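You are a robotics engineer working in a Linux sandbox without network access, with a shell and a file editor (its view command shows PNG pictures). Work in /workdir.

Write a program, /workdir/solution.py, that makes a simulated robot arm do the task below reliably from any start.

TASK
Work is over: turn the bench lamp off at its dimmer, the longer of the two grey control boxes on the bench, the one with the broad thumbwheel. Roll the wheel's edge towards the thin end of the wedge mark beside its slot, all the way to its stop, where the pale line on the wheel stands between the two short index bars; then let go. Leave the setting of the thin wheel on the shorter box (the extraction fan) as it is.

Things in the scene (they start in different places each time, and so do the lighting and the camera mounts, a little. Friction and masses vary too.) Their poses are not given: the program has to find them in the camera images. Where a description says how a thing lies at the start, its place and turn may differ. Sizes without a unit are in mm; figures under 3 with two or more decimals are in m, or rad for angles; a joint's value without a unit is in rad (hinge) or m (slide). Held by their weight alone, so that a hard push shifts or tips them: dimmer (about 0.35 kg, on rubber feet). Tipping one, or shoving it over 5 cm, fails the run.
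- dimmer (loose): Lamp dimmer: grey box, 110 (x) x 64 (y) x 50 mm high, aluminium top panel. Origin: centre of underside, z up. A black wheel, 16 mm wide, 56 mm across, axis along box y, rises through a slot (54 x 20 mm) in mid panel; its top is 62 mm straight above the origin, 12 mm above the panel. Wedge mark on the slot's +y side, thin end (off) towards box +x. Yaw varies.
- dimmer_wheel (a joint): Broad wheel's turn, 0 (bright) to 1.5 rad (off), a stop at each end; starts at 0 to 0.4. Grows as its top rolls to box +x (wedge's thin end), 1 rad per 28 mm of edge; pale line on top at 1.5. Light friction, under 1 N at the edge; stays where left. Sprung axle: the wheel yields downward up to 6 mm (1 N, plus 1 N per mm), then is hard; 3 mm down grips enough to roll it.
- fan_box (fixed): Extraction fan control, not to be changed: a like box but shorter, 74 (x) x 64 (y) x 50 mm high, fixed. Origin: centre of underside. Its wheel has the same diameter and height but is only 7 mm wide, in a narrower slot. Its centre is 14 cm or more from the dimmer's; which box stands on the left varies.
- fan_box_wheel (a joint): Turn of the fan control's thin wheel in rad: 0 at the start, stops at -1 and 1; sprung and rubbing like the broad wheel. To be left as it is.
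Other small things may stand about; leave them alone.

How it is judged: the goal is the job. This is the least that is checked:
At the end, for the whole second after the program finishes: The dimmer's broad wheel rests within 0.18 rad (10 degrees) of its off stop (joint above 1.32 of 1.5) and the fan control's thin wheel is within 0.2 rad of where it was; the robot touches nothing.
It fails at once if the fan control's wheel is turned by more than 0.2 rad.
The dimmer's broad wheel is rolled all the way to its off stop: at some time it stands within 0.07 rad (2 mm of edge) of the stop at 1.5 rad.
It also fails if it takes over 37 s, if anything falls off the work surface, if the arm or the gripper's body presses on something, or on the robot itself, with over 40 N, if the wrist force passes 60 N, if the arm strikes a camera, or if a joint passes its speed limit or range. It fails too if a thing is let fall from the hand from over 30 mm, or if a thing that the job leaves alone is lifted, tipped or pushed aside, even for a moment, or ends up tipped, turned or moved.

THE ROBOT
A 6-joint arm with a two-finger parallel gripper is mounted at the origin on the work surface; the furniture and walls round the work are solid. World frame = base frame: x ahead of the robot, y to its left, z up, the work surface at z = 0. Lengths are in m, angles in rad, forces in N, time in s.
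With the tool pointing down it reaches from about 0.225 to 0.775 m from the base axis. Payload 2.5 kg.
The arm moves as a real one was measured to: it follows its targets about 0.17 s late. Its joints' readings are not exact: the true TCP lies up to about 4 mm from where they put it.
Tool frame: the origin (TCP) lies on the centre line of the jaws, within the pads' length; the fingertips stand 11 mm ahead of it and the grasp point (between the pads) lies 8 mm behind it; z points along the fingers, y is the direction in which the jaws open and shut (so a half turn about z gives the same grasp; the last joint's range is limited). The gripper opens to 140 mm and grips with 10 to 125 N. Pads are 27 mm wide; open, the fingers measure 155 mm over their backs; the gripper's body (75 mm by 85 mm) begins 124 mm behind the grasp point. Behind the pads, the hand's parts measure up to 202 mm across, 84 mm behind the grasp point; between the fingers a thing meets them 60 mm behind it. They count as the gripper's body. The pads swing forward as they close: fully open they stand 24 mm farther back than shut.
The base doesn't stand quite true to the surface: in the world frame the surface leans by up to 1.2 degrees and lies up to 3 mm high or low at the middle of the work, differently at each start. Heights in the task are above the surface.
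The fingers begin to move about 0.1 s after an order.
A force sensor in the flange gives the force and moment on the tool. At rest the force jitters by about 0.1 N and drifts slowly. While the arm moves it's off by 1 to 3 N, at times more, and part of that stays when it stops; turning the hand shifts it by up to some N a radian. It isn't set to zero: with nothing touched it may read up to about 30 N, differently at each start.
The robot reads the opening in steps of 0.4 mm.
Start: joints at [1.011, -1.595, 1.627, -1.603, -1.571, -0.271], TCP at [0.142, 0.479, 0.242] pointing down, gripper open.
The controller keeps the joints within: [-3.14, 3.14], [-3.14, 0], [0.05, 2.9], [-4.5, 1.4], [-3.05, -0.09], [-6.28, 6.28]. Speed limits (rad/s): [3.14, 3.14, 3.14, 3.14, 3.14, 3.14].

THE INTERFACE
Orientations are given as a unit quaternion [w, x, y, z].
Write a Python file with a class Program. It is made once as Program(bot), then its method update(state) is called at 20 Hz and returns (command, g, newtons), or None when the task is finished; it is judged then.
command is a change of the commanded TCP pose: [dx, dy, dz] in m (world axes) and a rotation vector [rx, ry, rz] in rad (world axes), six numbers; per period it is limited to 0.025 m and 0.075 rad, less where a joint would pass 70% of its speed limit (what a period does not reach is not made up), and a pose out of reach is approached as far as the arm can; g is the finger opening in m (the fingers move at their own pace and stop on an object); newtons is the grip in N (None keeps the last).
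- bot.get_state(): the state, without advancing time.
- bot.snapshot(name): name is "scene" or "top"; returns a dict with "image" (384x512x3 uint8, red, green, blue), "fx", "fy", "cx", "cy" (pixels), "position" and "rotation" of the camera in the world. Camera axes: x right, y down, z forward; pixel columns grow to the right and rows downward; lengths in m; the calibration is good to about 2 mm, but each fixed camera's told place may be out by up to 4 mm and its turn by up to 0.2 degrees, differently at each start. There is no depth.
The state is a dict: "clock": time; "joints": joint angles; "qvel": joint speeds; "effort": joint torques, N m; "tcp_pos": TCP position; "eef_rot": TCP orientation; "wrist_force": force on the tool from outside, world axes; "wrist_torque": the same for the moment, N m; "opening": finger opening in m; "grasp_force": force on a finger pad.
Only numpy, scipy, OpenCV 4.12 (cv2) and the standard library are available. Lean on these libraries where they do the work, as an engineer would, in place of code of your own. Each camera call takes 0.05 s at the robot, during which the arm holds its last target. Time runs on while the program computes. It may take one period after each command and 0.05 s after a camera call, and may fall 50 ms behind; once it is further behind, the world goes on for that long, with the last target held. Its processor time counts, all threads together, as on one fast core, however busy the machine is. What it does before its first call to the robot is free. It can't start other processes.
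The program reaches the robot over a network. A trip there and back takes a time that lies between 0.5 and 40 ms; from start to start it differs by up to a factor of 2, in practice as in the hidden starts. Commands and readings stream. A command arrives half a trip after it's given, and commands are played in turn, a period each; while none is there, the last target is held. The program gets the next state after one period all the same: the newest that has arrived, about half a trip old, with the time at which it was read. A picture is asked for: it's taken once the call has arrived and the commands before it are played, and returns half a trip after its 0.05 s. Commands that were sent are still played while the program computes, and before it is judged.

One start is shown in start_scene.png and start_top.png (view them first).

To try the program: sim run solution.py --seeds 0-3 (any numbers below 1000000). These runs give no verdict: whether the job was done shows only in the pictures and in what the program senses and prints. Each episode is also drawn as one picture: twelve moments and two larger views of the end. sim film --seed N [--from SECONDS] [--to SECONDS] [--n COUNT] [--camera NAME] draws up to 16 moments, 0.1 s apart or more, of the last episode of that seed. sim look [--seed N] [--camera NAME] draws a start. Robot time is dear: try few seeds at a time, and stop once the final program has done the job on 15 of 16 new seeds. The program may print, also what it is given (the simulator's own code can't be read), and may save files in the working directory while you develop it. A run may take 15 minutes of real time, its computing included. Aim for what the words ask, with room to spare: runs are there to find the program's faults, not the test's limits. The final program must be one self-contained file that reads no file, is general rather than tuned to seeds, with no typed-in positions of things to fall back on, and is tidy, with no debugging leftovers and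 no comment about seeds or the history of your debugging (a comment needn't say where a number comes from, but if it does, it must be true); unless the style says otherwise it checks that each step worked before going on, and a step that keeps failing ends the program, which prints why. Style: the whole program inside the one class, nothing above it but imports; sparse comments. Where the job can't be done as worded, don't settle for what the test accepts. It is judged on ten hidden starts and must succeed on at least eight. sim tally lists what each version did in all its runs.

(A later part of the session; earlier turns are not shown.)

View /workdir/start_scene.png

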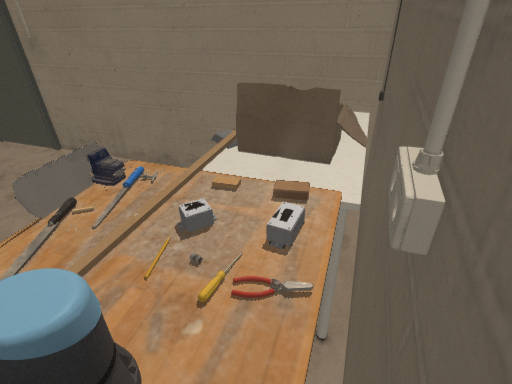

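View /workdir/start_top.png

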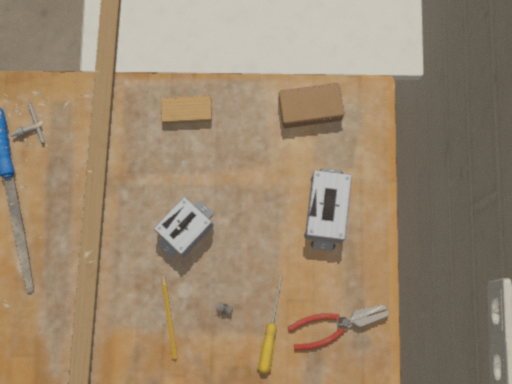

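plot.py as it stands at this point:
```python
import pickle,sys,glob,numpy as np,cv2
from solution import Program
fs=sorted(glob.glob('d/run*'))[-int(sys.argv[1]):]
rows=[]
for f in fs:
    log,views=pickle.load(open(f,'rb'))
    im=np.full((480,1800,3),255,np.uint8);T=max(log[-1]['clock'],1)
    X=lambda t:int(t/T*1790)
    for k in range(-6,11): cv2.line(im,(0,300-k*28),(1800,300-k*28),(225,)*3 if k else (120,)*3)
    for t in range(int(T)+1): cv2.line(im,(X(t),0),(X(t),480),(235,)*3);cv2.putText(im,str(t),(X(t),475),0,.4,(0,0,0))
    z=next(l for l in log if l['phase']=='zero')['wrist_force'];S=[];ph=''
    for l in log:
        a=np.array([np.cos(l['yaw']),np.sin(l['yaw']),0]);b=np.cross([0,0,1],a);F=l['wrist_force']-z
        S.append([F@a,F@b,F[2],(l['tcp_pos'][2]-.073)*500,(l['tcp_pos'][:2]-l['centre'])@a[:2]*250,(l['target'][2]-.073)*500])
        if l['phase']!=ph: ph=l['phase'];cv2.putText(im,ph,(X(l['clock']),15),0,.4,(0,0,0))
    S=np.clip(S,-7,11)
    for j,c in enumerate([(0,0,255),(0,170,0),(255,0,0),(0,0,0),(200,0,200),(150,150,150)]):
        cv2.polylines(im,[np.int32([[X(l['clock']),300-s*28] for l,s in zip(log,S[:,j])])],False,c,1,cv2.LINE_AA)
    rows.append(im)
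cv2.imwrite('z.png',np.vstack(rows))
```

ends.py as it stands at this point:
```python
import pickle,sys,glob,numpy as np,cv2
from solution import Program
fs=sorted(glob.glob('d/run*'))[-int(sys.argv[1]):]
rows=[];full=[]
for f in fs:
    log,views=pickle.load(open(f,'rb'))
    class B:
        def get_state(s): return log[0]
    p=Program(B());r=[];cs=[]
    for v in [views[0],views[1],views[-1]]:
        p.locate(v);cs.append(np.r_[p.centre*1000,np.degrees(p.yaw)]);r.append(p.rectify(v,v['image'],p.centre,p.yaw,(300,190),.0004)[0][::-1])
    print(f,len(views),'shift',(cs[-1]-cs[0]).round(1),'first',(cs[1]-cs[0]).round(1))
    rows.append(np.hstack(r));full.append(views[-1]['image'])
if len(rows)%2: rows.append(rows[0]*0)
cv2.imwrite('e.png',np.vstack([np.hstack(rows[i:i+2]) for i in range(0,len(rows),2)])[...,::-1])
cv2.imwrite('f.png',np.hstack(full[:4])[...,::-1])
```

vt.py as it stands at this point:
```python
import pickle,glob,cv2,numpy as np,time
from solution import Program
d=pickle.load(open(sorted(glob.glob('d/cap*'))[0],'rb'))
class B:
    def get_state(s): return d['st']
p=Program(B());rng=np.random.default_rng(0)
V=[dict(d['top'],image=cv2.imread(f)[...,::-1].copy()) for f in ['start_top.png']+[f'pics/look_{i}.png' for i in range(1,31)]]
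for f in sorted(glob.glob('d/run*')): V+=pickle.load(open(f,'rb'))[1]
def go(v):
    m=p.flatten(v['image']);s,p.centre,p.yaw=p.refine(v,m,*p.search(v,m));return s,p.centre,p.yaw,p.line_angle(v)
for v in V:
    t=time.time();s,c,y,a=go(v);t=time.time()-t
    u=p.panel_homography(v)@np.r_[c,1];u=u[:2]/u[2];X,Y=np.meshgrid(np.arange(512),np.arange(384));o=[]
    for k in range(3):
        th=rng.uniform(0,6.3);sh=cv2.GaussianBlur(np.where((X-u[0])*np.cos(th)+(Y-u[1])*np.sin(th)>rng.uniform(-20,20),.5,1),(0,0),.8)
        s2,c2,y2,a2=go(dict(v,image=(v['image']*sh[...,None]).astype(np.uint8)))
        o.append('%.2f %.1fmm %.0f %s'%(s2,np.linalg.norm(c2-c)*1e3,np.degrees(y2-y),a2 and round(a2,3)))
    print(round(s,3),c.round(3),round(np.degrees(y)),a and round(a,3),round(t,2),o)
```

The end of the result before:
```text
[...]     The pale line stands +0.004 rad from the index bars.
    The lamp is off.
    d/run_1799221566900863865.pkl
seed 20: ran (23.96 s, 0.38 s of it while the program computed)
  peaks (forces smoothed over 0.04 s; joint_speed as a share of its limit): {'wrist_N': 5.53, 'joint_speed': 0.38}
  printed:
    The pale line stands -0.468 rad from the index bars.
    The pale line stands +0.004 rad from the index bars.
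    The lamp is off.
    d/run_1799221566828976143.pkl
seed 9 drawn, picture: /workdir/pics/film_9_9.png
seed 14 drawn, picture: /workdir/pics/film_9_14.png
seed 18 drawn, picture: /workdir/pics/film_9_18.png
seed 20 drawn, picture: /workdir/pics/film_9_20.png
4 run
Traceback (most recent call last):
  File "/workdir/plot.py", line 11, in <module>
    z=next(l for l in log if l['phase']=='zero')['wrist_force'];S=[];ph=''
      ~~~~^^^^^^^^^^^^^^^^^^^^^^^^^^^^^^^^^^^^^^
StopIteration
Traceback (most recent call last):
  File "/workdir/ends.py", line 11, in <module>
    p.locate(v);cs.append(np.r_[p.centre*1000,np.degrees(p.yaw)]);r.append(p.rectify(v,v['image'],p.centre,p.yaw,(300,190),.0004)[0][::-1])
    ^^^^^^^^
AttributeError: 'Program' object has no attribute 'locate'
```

```bash
cd /workdir; python3 - <<'E'
s=open('plot.py').read()
s=s.replace("    im=np.full","    for l in log: l['phase']=l['stack'][3][:5] if len(l['stack'])>3 else ''\n    im=np.full").replace("=='zero'","=='mean_'")
open('plot.py','w').write(s)
s=open('ends.py').read()
s=s.replace("p.locate(v);","m=p.flatten(v['image']);sc,p.centre,p.yaw=p.refine(v,m,*p.search(v,m));").replace("print(f,len(views)","print(f,len(views),round(sc,2)")
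open('ends.py','w').write(s)
E
python3 plot.py 4; python3 ends.py 4
```

View /workdir/z.png

View /workdir/f.png

```text
d/run_1799221566828976143.pkl 3 0.92 shift [1.2 0.1 0. ] first [-0.  0.  0.]
d/run_1799221566900863865.pkl 3 0.95 shift [ 0.8 -0.8  0. ] first [-0.  -0.   0.1]
d/run_1799221567005560640.pkl 3 0.95 shift [0.2 0.4 0.1] first [-0.1 -0.1 -0.2]
d/run_1799221567074323669.pkl 3 0.96 shift [ 1.  -0.  -0.1] first [-0.   0.  -0.1]
```

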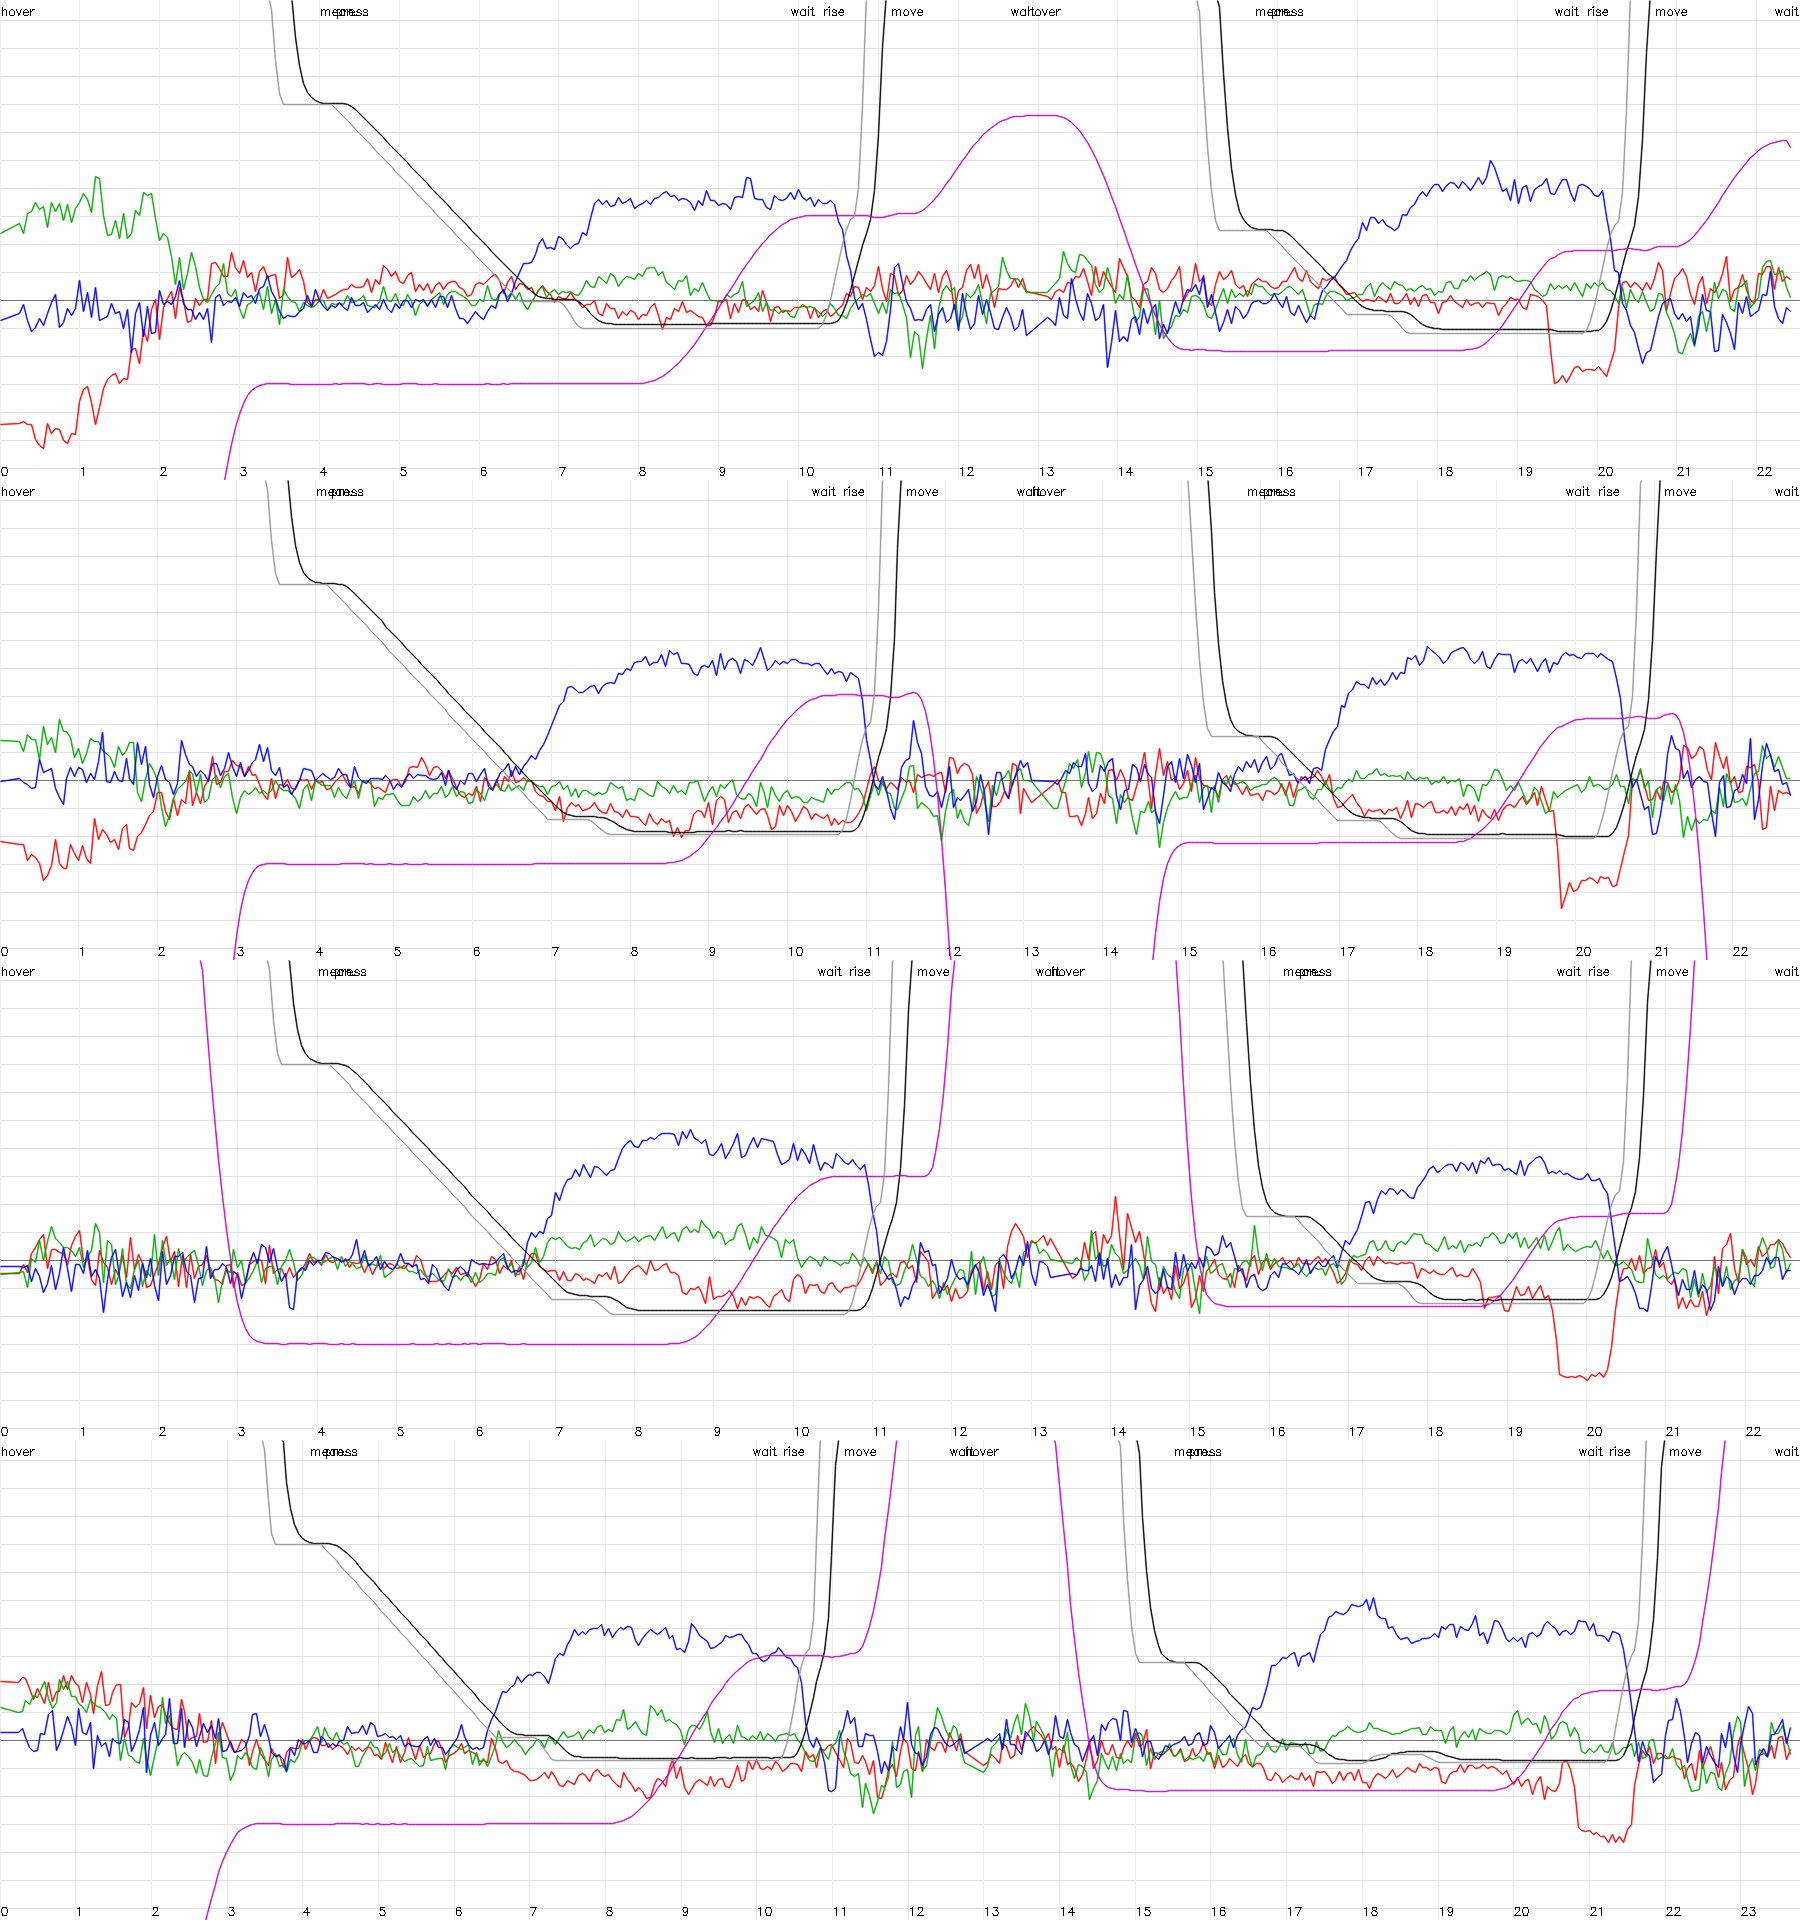

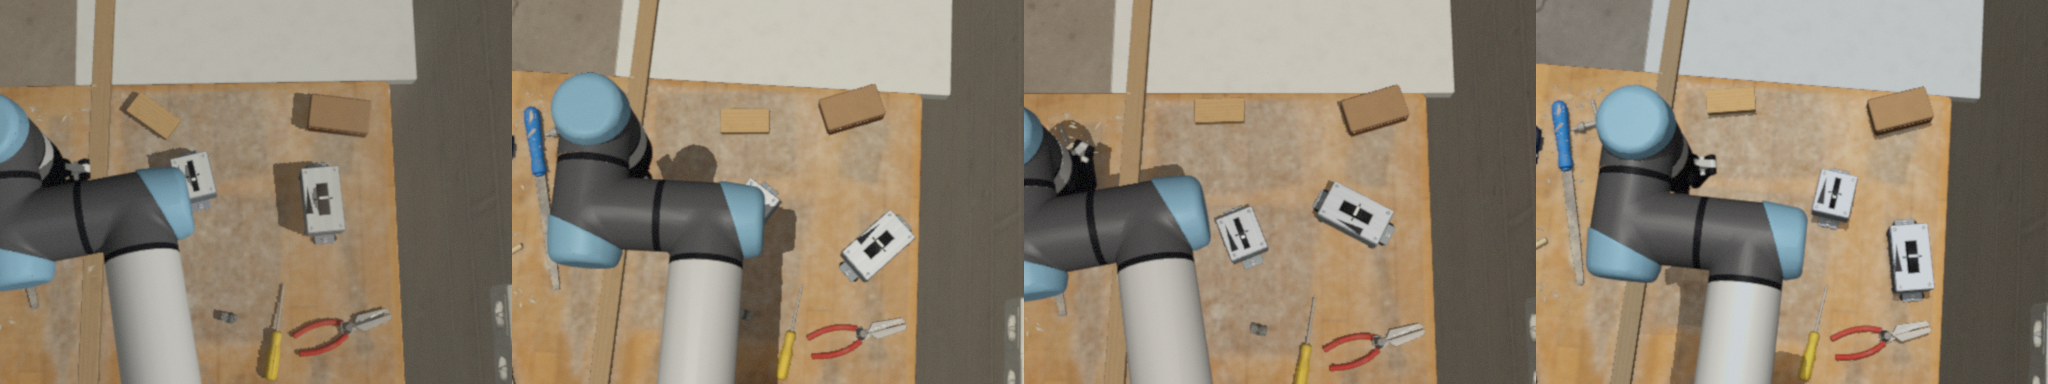

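```bash
cd /workdir; cat > vt3.py <<'E'
exec(open('vt.py').read().split('for v in V:')[0])
o=[]
for v in V:
    s,c,y,a=go(v);u=p.panel_homography(v)@np.r_[c,1];u=u[:2]/u[2]
    im=v['image'].copy();cv2.circle(im,(int(u[0]),int(u[1])),42,(170,140,110),-1)
    o.append((s,go(dict(v,image=im))[0]))
o=np.array(o);print(o[:,0].min(),np.sort(o[:,1])[-6:])
E
python3 vt3.py
```

```text
0.9187739718260702 [0.74275481 0.76889752 0.7689727  0.77527248 0.79748478 0.80034742]
```

```bash
cd /workdir; sim run solution.py --seeds 100-107 | grep -v -e drawn -e printed | sed 's/(forces.*limit)//'
```

```text
seed 100: ran (23.8 s, 0.37 s of it while the program computed)
  peaks : {'wrist_N': 5.37, 'joint_speed': 0.32}
    The pale line stands -0.554 rad from the index bars.
    The pale line stands +0.013 rad from the index bars.
    The lamp is off.
seed 101: ran (24.19 s, 0.4 s of it while the program computed)
  peaks : {'wrist_N': 5.11, 'joint_speed': 0.4}
    The pale line stands -0.563 rad from the index bars.
    The pale line stands +0.002 rad from the index bars.
    The lamp is off.
seed 102: ran (22.97 s, 0.38 s of it while the program computed)
  peaks : {'wrist_N': 5.18, 'joint_speed': 0.31}
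    The pale line stands -0.540 rad from the index bars.
    The pale line stands +0.009 rad from the index bars.
    The lamp is off.
seed 103: ran (24.62 s, 0.38 s of it while the program computed)
  peaks : {'wrist_N': 5.74, 'joint_speed': 0.33}
    The pale line stands -0.464 rad from the index bars.
    The pale line stands +0.005 rad from the index bars.
    The lamp is off.
seed 104: ran (24.2 s, 0.42 s of it while the program computed)
  peaks : {'wrist_N': 5.42, 'joint_speed': 0.31}
    The pale line stands -0.290 rad from the index bars.
    The pale line stands +0.021 rad from the index bars.
    The lamp is off.
seed 105: ran (23.08 s, 0.38 s of it while the program computed)
  peaks : {'wrist_N': 4.85, 'joint_speed': 0.31}
    The pale line stands -0.522 rad from the index bars.
    The pale line stands +0.015 rad from the index bars.
    The lamp is off.
seed 106: ran (24.9 s, 0.4 s of it while the program computed)
  peaks : {'wrist_N': 5.4, 'joint_speed': 0.45}
    The pale line stands -0.628 rad from the index bars.
    The pale line stands +0.009 rad from the index bars.
    The lamp is off.
seed 107: ran (22.23 s, 0.4 s of it while the program computed)
  peaks : {'wrist_N': 4.9, 'joint_speed': 0.34}
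    The pale line stands -0.312 rad from the index bars.
    The pale line stands +0.014 rad from the index bars.
    The lamp is off.
8 run
```

```bash
cd /workdir; sim run solution.py --seeds 108-115 | grep -v -e drawn -e printed | sed 's/(forces.*limit)//'; sim tally; python3 -c "
import cv2,numpy as np,glob
ims=[cv2.imread(glob.glob(f'pics/film_*_{i}.png')[0])[775:1055,130:500] for i in range(100,116)]
ims=[cv2.resize(i,None,fx=1.35,fy=1.35,interpolation=cv2.INTER_CUBIC) for i in ims]
cv2.imwrite('m.png',np.vstack([np.hstack(ims[i:i+4]) for i in range(0,16,4)]))"
```

View /workdir/m.png

```text
seed 108: ran (22.89 s, 0.36 s of it while the program computed)
  peaks : {'wrist_N': 5.0, 'joint_speed': 0.31}
    The pale line stands -0.399 rad from the index bars.
    The pale line stands +0.008 rad from the index bars.
    The lamp is off.
seed 109: ran (22.77 s, 0.38 s of it while the program computed)
  peaks : {'wrist_N': 5.46, 'joint_speed': 0.43}
    The pale line stands -0.243 rad from the index bars.
    The pale line stands +0.007 rad from the index bars.
    The lamp is off.
seed 110: ran (23.53 s, 0.4 s of it while the program computed)
  peaks : {'wrist_N': 5.31, 'joint_speed': 0.37}
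    The pale line stands -0.469 rad from the index bars.
    The pale line stands +0.004 rad from the index bars.
    The lamp is off.
seed 111: ran (24.21 s, 0.38 s of it while the program computed)
  peaks : {'wrist_N': 5.04, 'joint_speed': 0.32}
    The pale line stands -0.559 rad from the index bars.
    The pale line stands +0.018 rad from the index bars.
    The lamp is off.
seed 112: ran (24.93 s, 0.39 s of it while the program computed)
  peaks : {'wrist_N': 6.58, 'joint_speed': 0.49}
    The pale line stands -0.353 rad from the index bars.
    The pale line stands +0.005 rad from the index bars.
    The lamp is off.
seed 113: ran (22.61 s, 0.38 s of it while the program computed)
  peaks : {'wrist_N': 4.79, 'joint_speed': 0.34}
    The pale line stands -0.360 rad from the index bars.
    The pale line stands +0.009 rad from the index bars.
    The lamp is off.
seed 114: ran (24.63 s, 0.38 s of it while the program computed)
  peaks : {'wrist_N': 6.18, 'joint_speed': 0.35}
    The pale line stands -0.603 rad from the index bars.
    The pale line stands +0.013 rad from the index bars.
    The lamp is off.
seed 115: ran (23.95 s, 0.39 s of it while the program computed)
  peaks : {'wrist_N': 5.9, 'joint_speed': 0.44}
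    The pale line stands -0.492 rad from the index bars.
    The pale line stands +0.003 rad from the index bars.
    The lamp is off.
8 run
version 1, cap.py: 3 runs, on seeds 0-2; peak wrist force 0 N, highest fall 0 mm, largest shift of a thing to be left alone 0 mm
version 2, dev.py: 2 runs, on seeds 0-1; peak wrist force 5 N, highest fall 0 mm, largest shift of a thing to be left alone 0 mm
version 3, dev.py: 4 runs, on seeds 9,14,18,20; peak wrist force 6 N, highest fall 0 mm, largest shift of a thing to be left alone 0 mm
version 4, solution.py as it stands: 16 runs, on seeds 100-115; peak wrist force 7 N, highest fall 0 mm, largest shift of a thing to be left alone 0 mm
```

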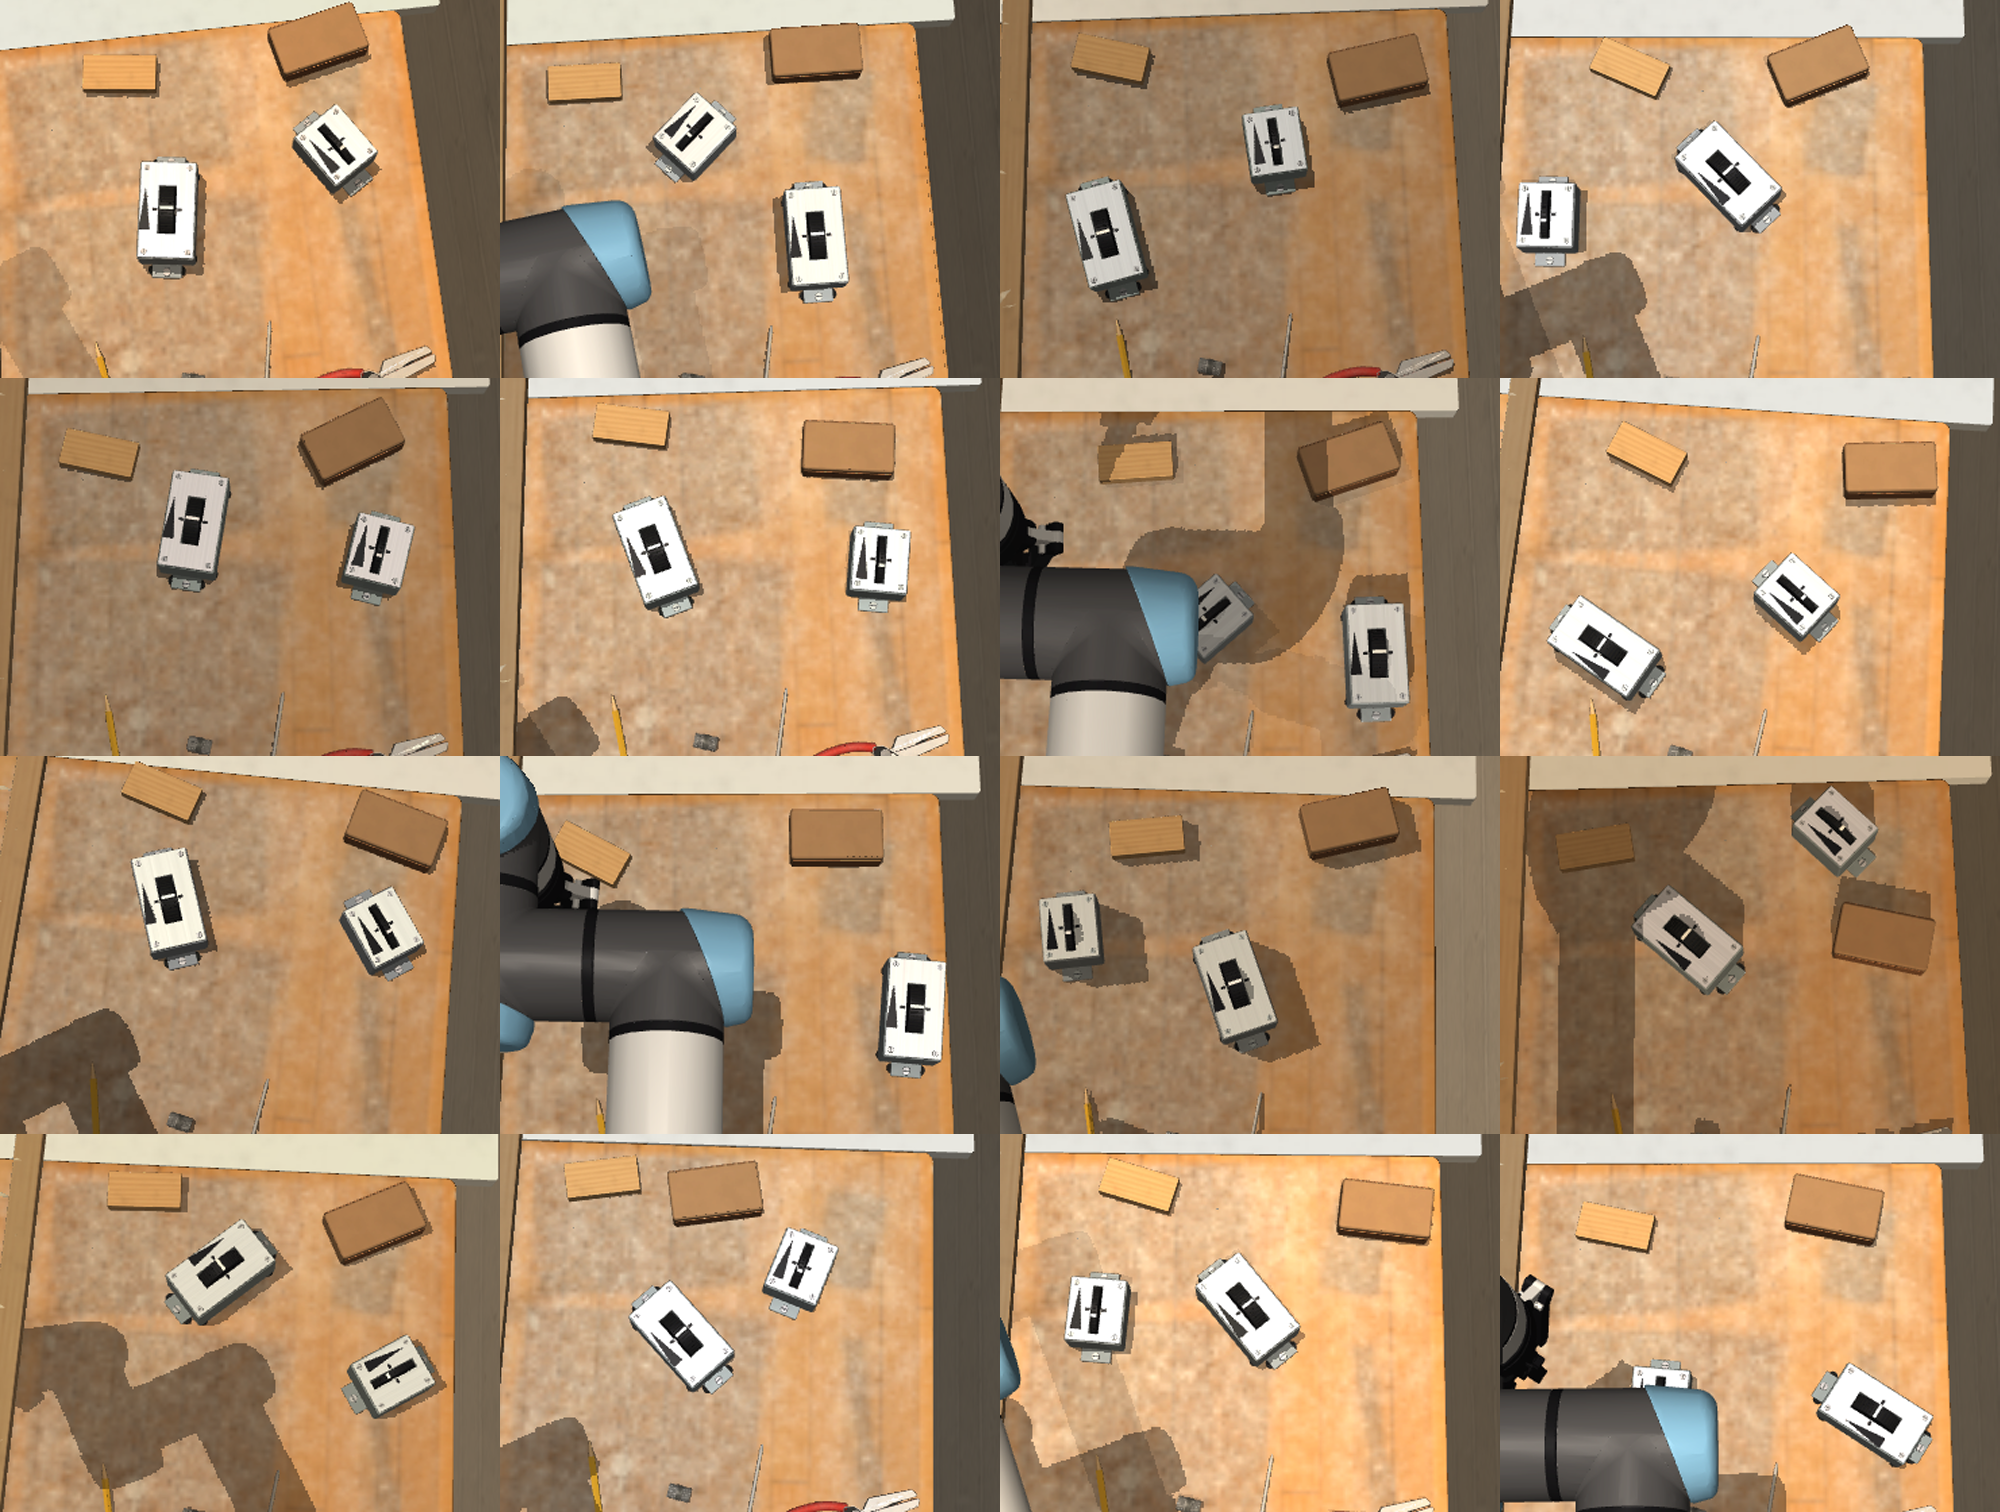

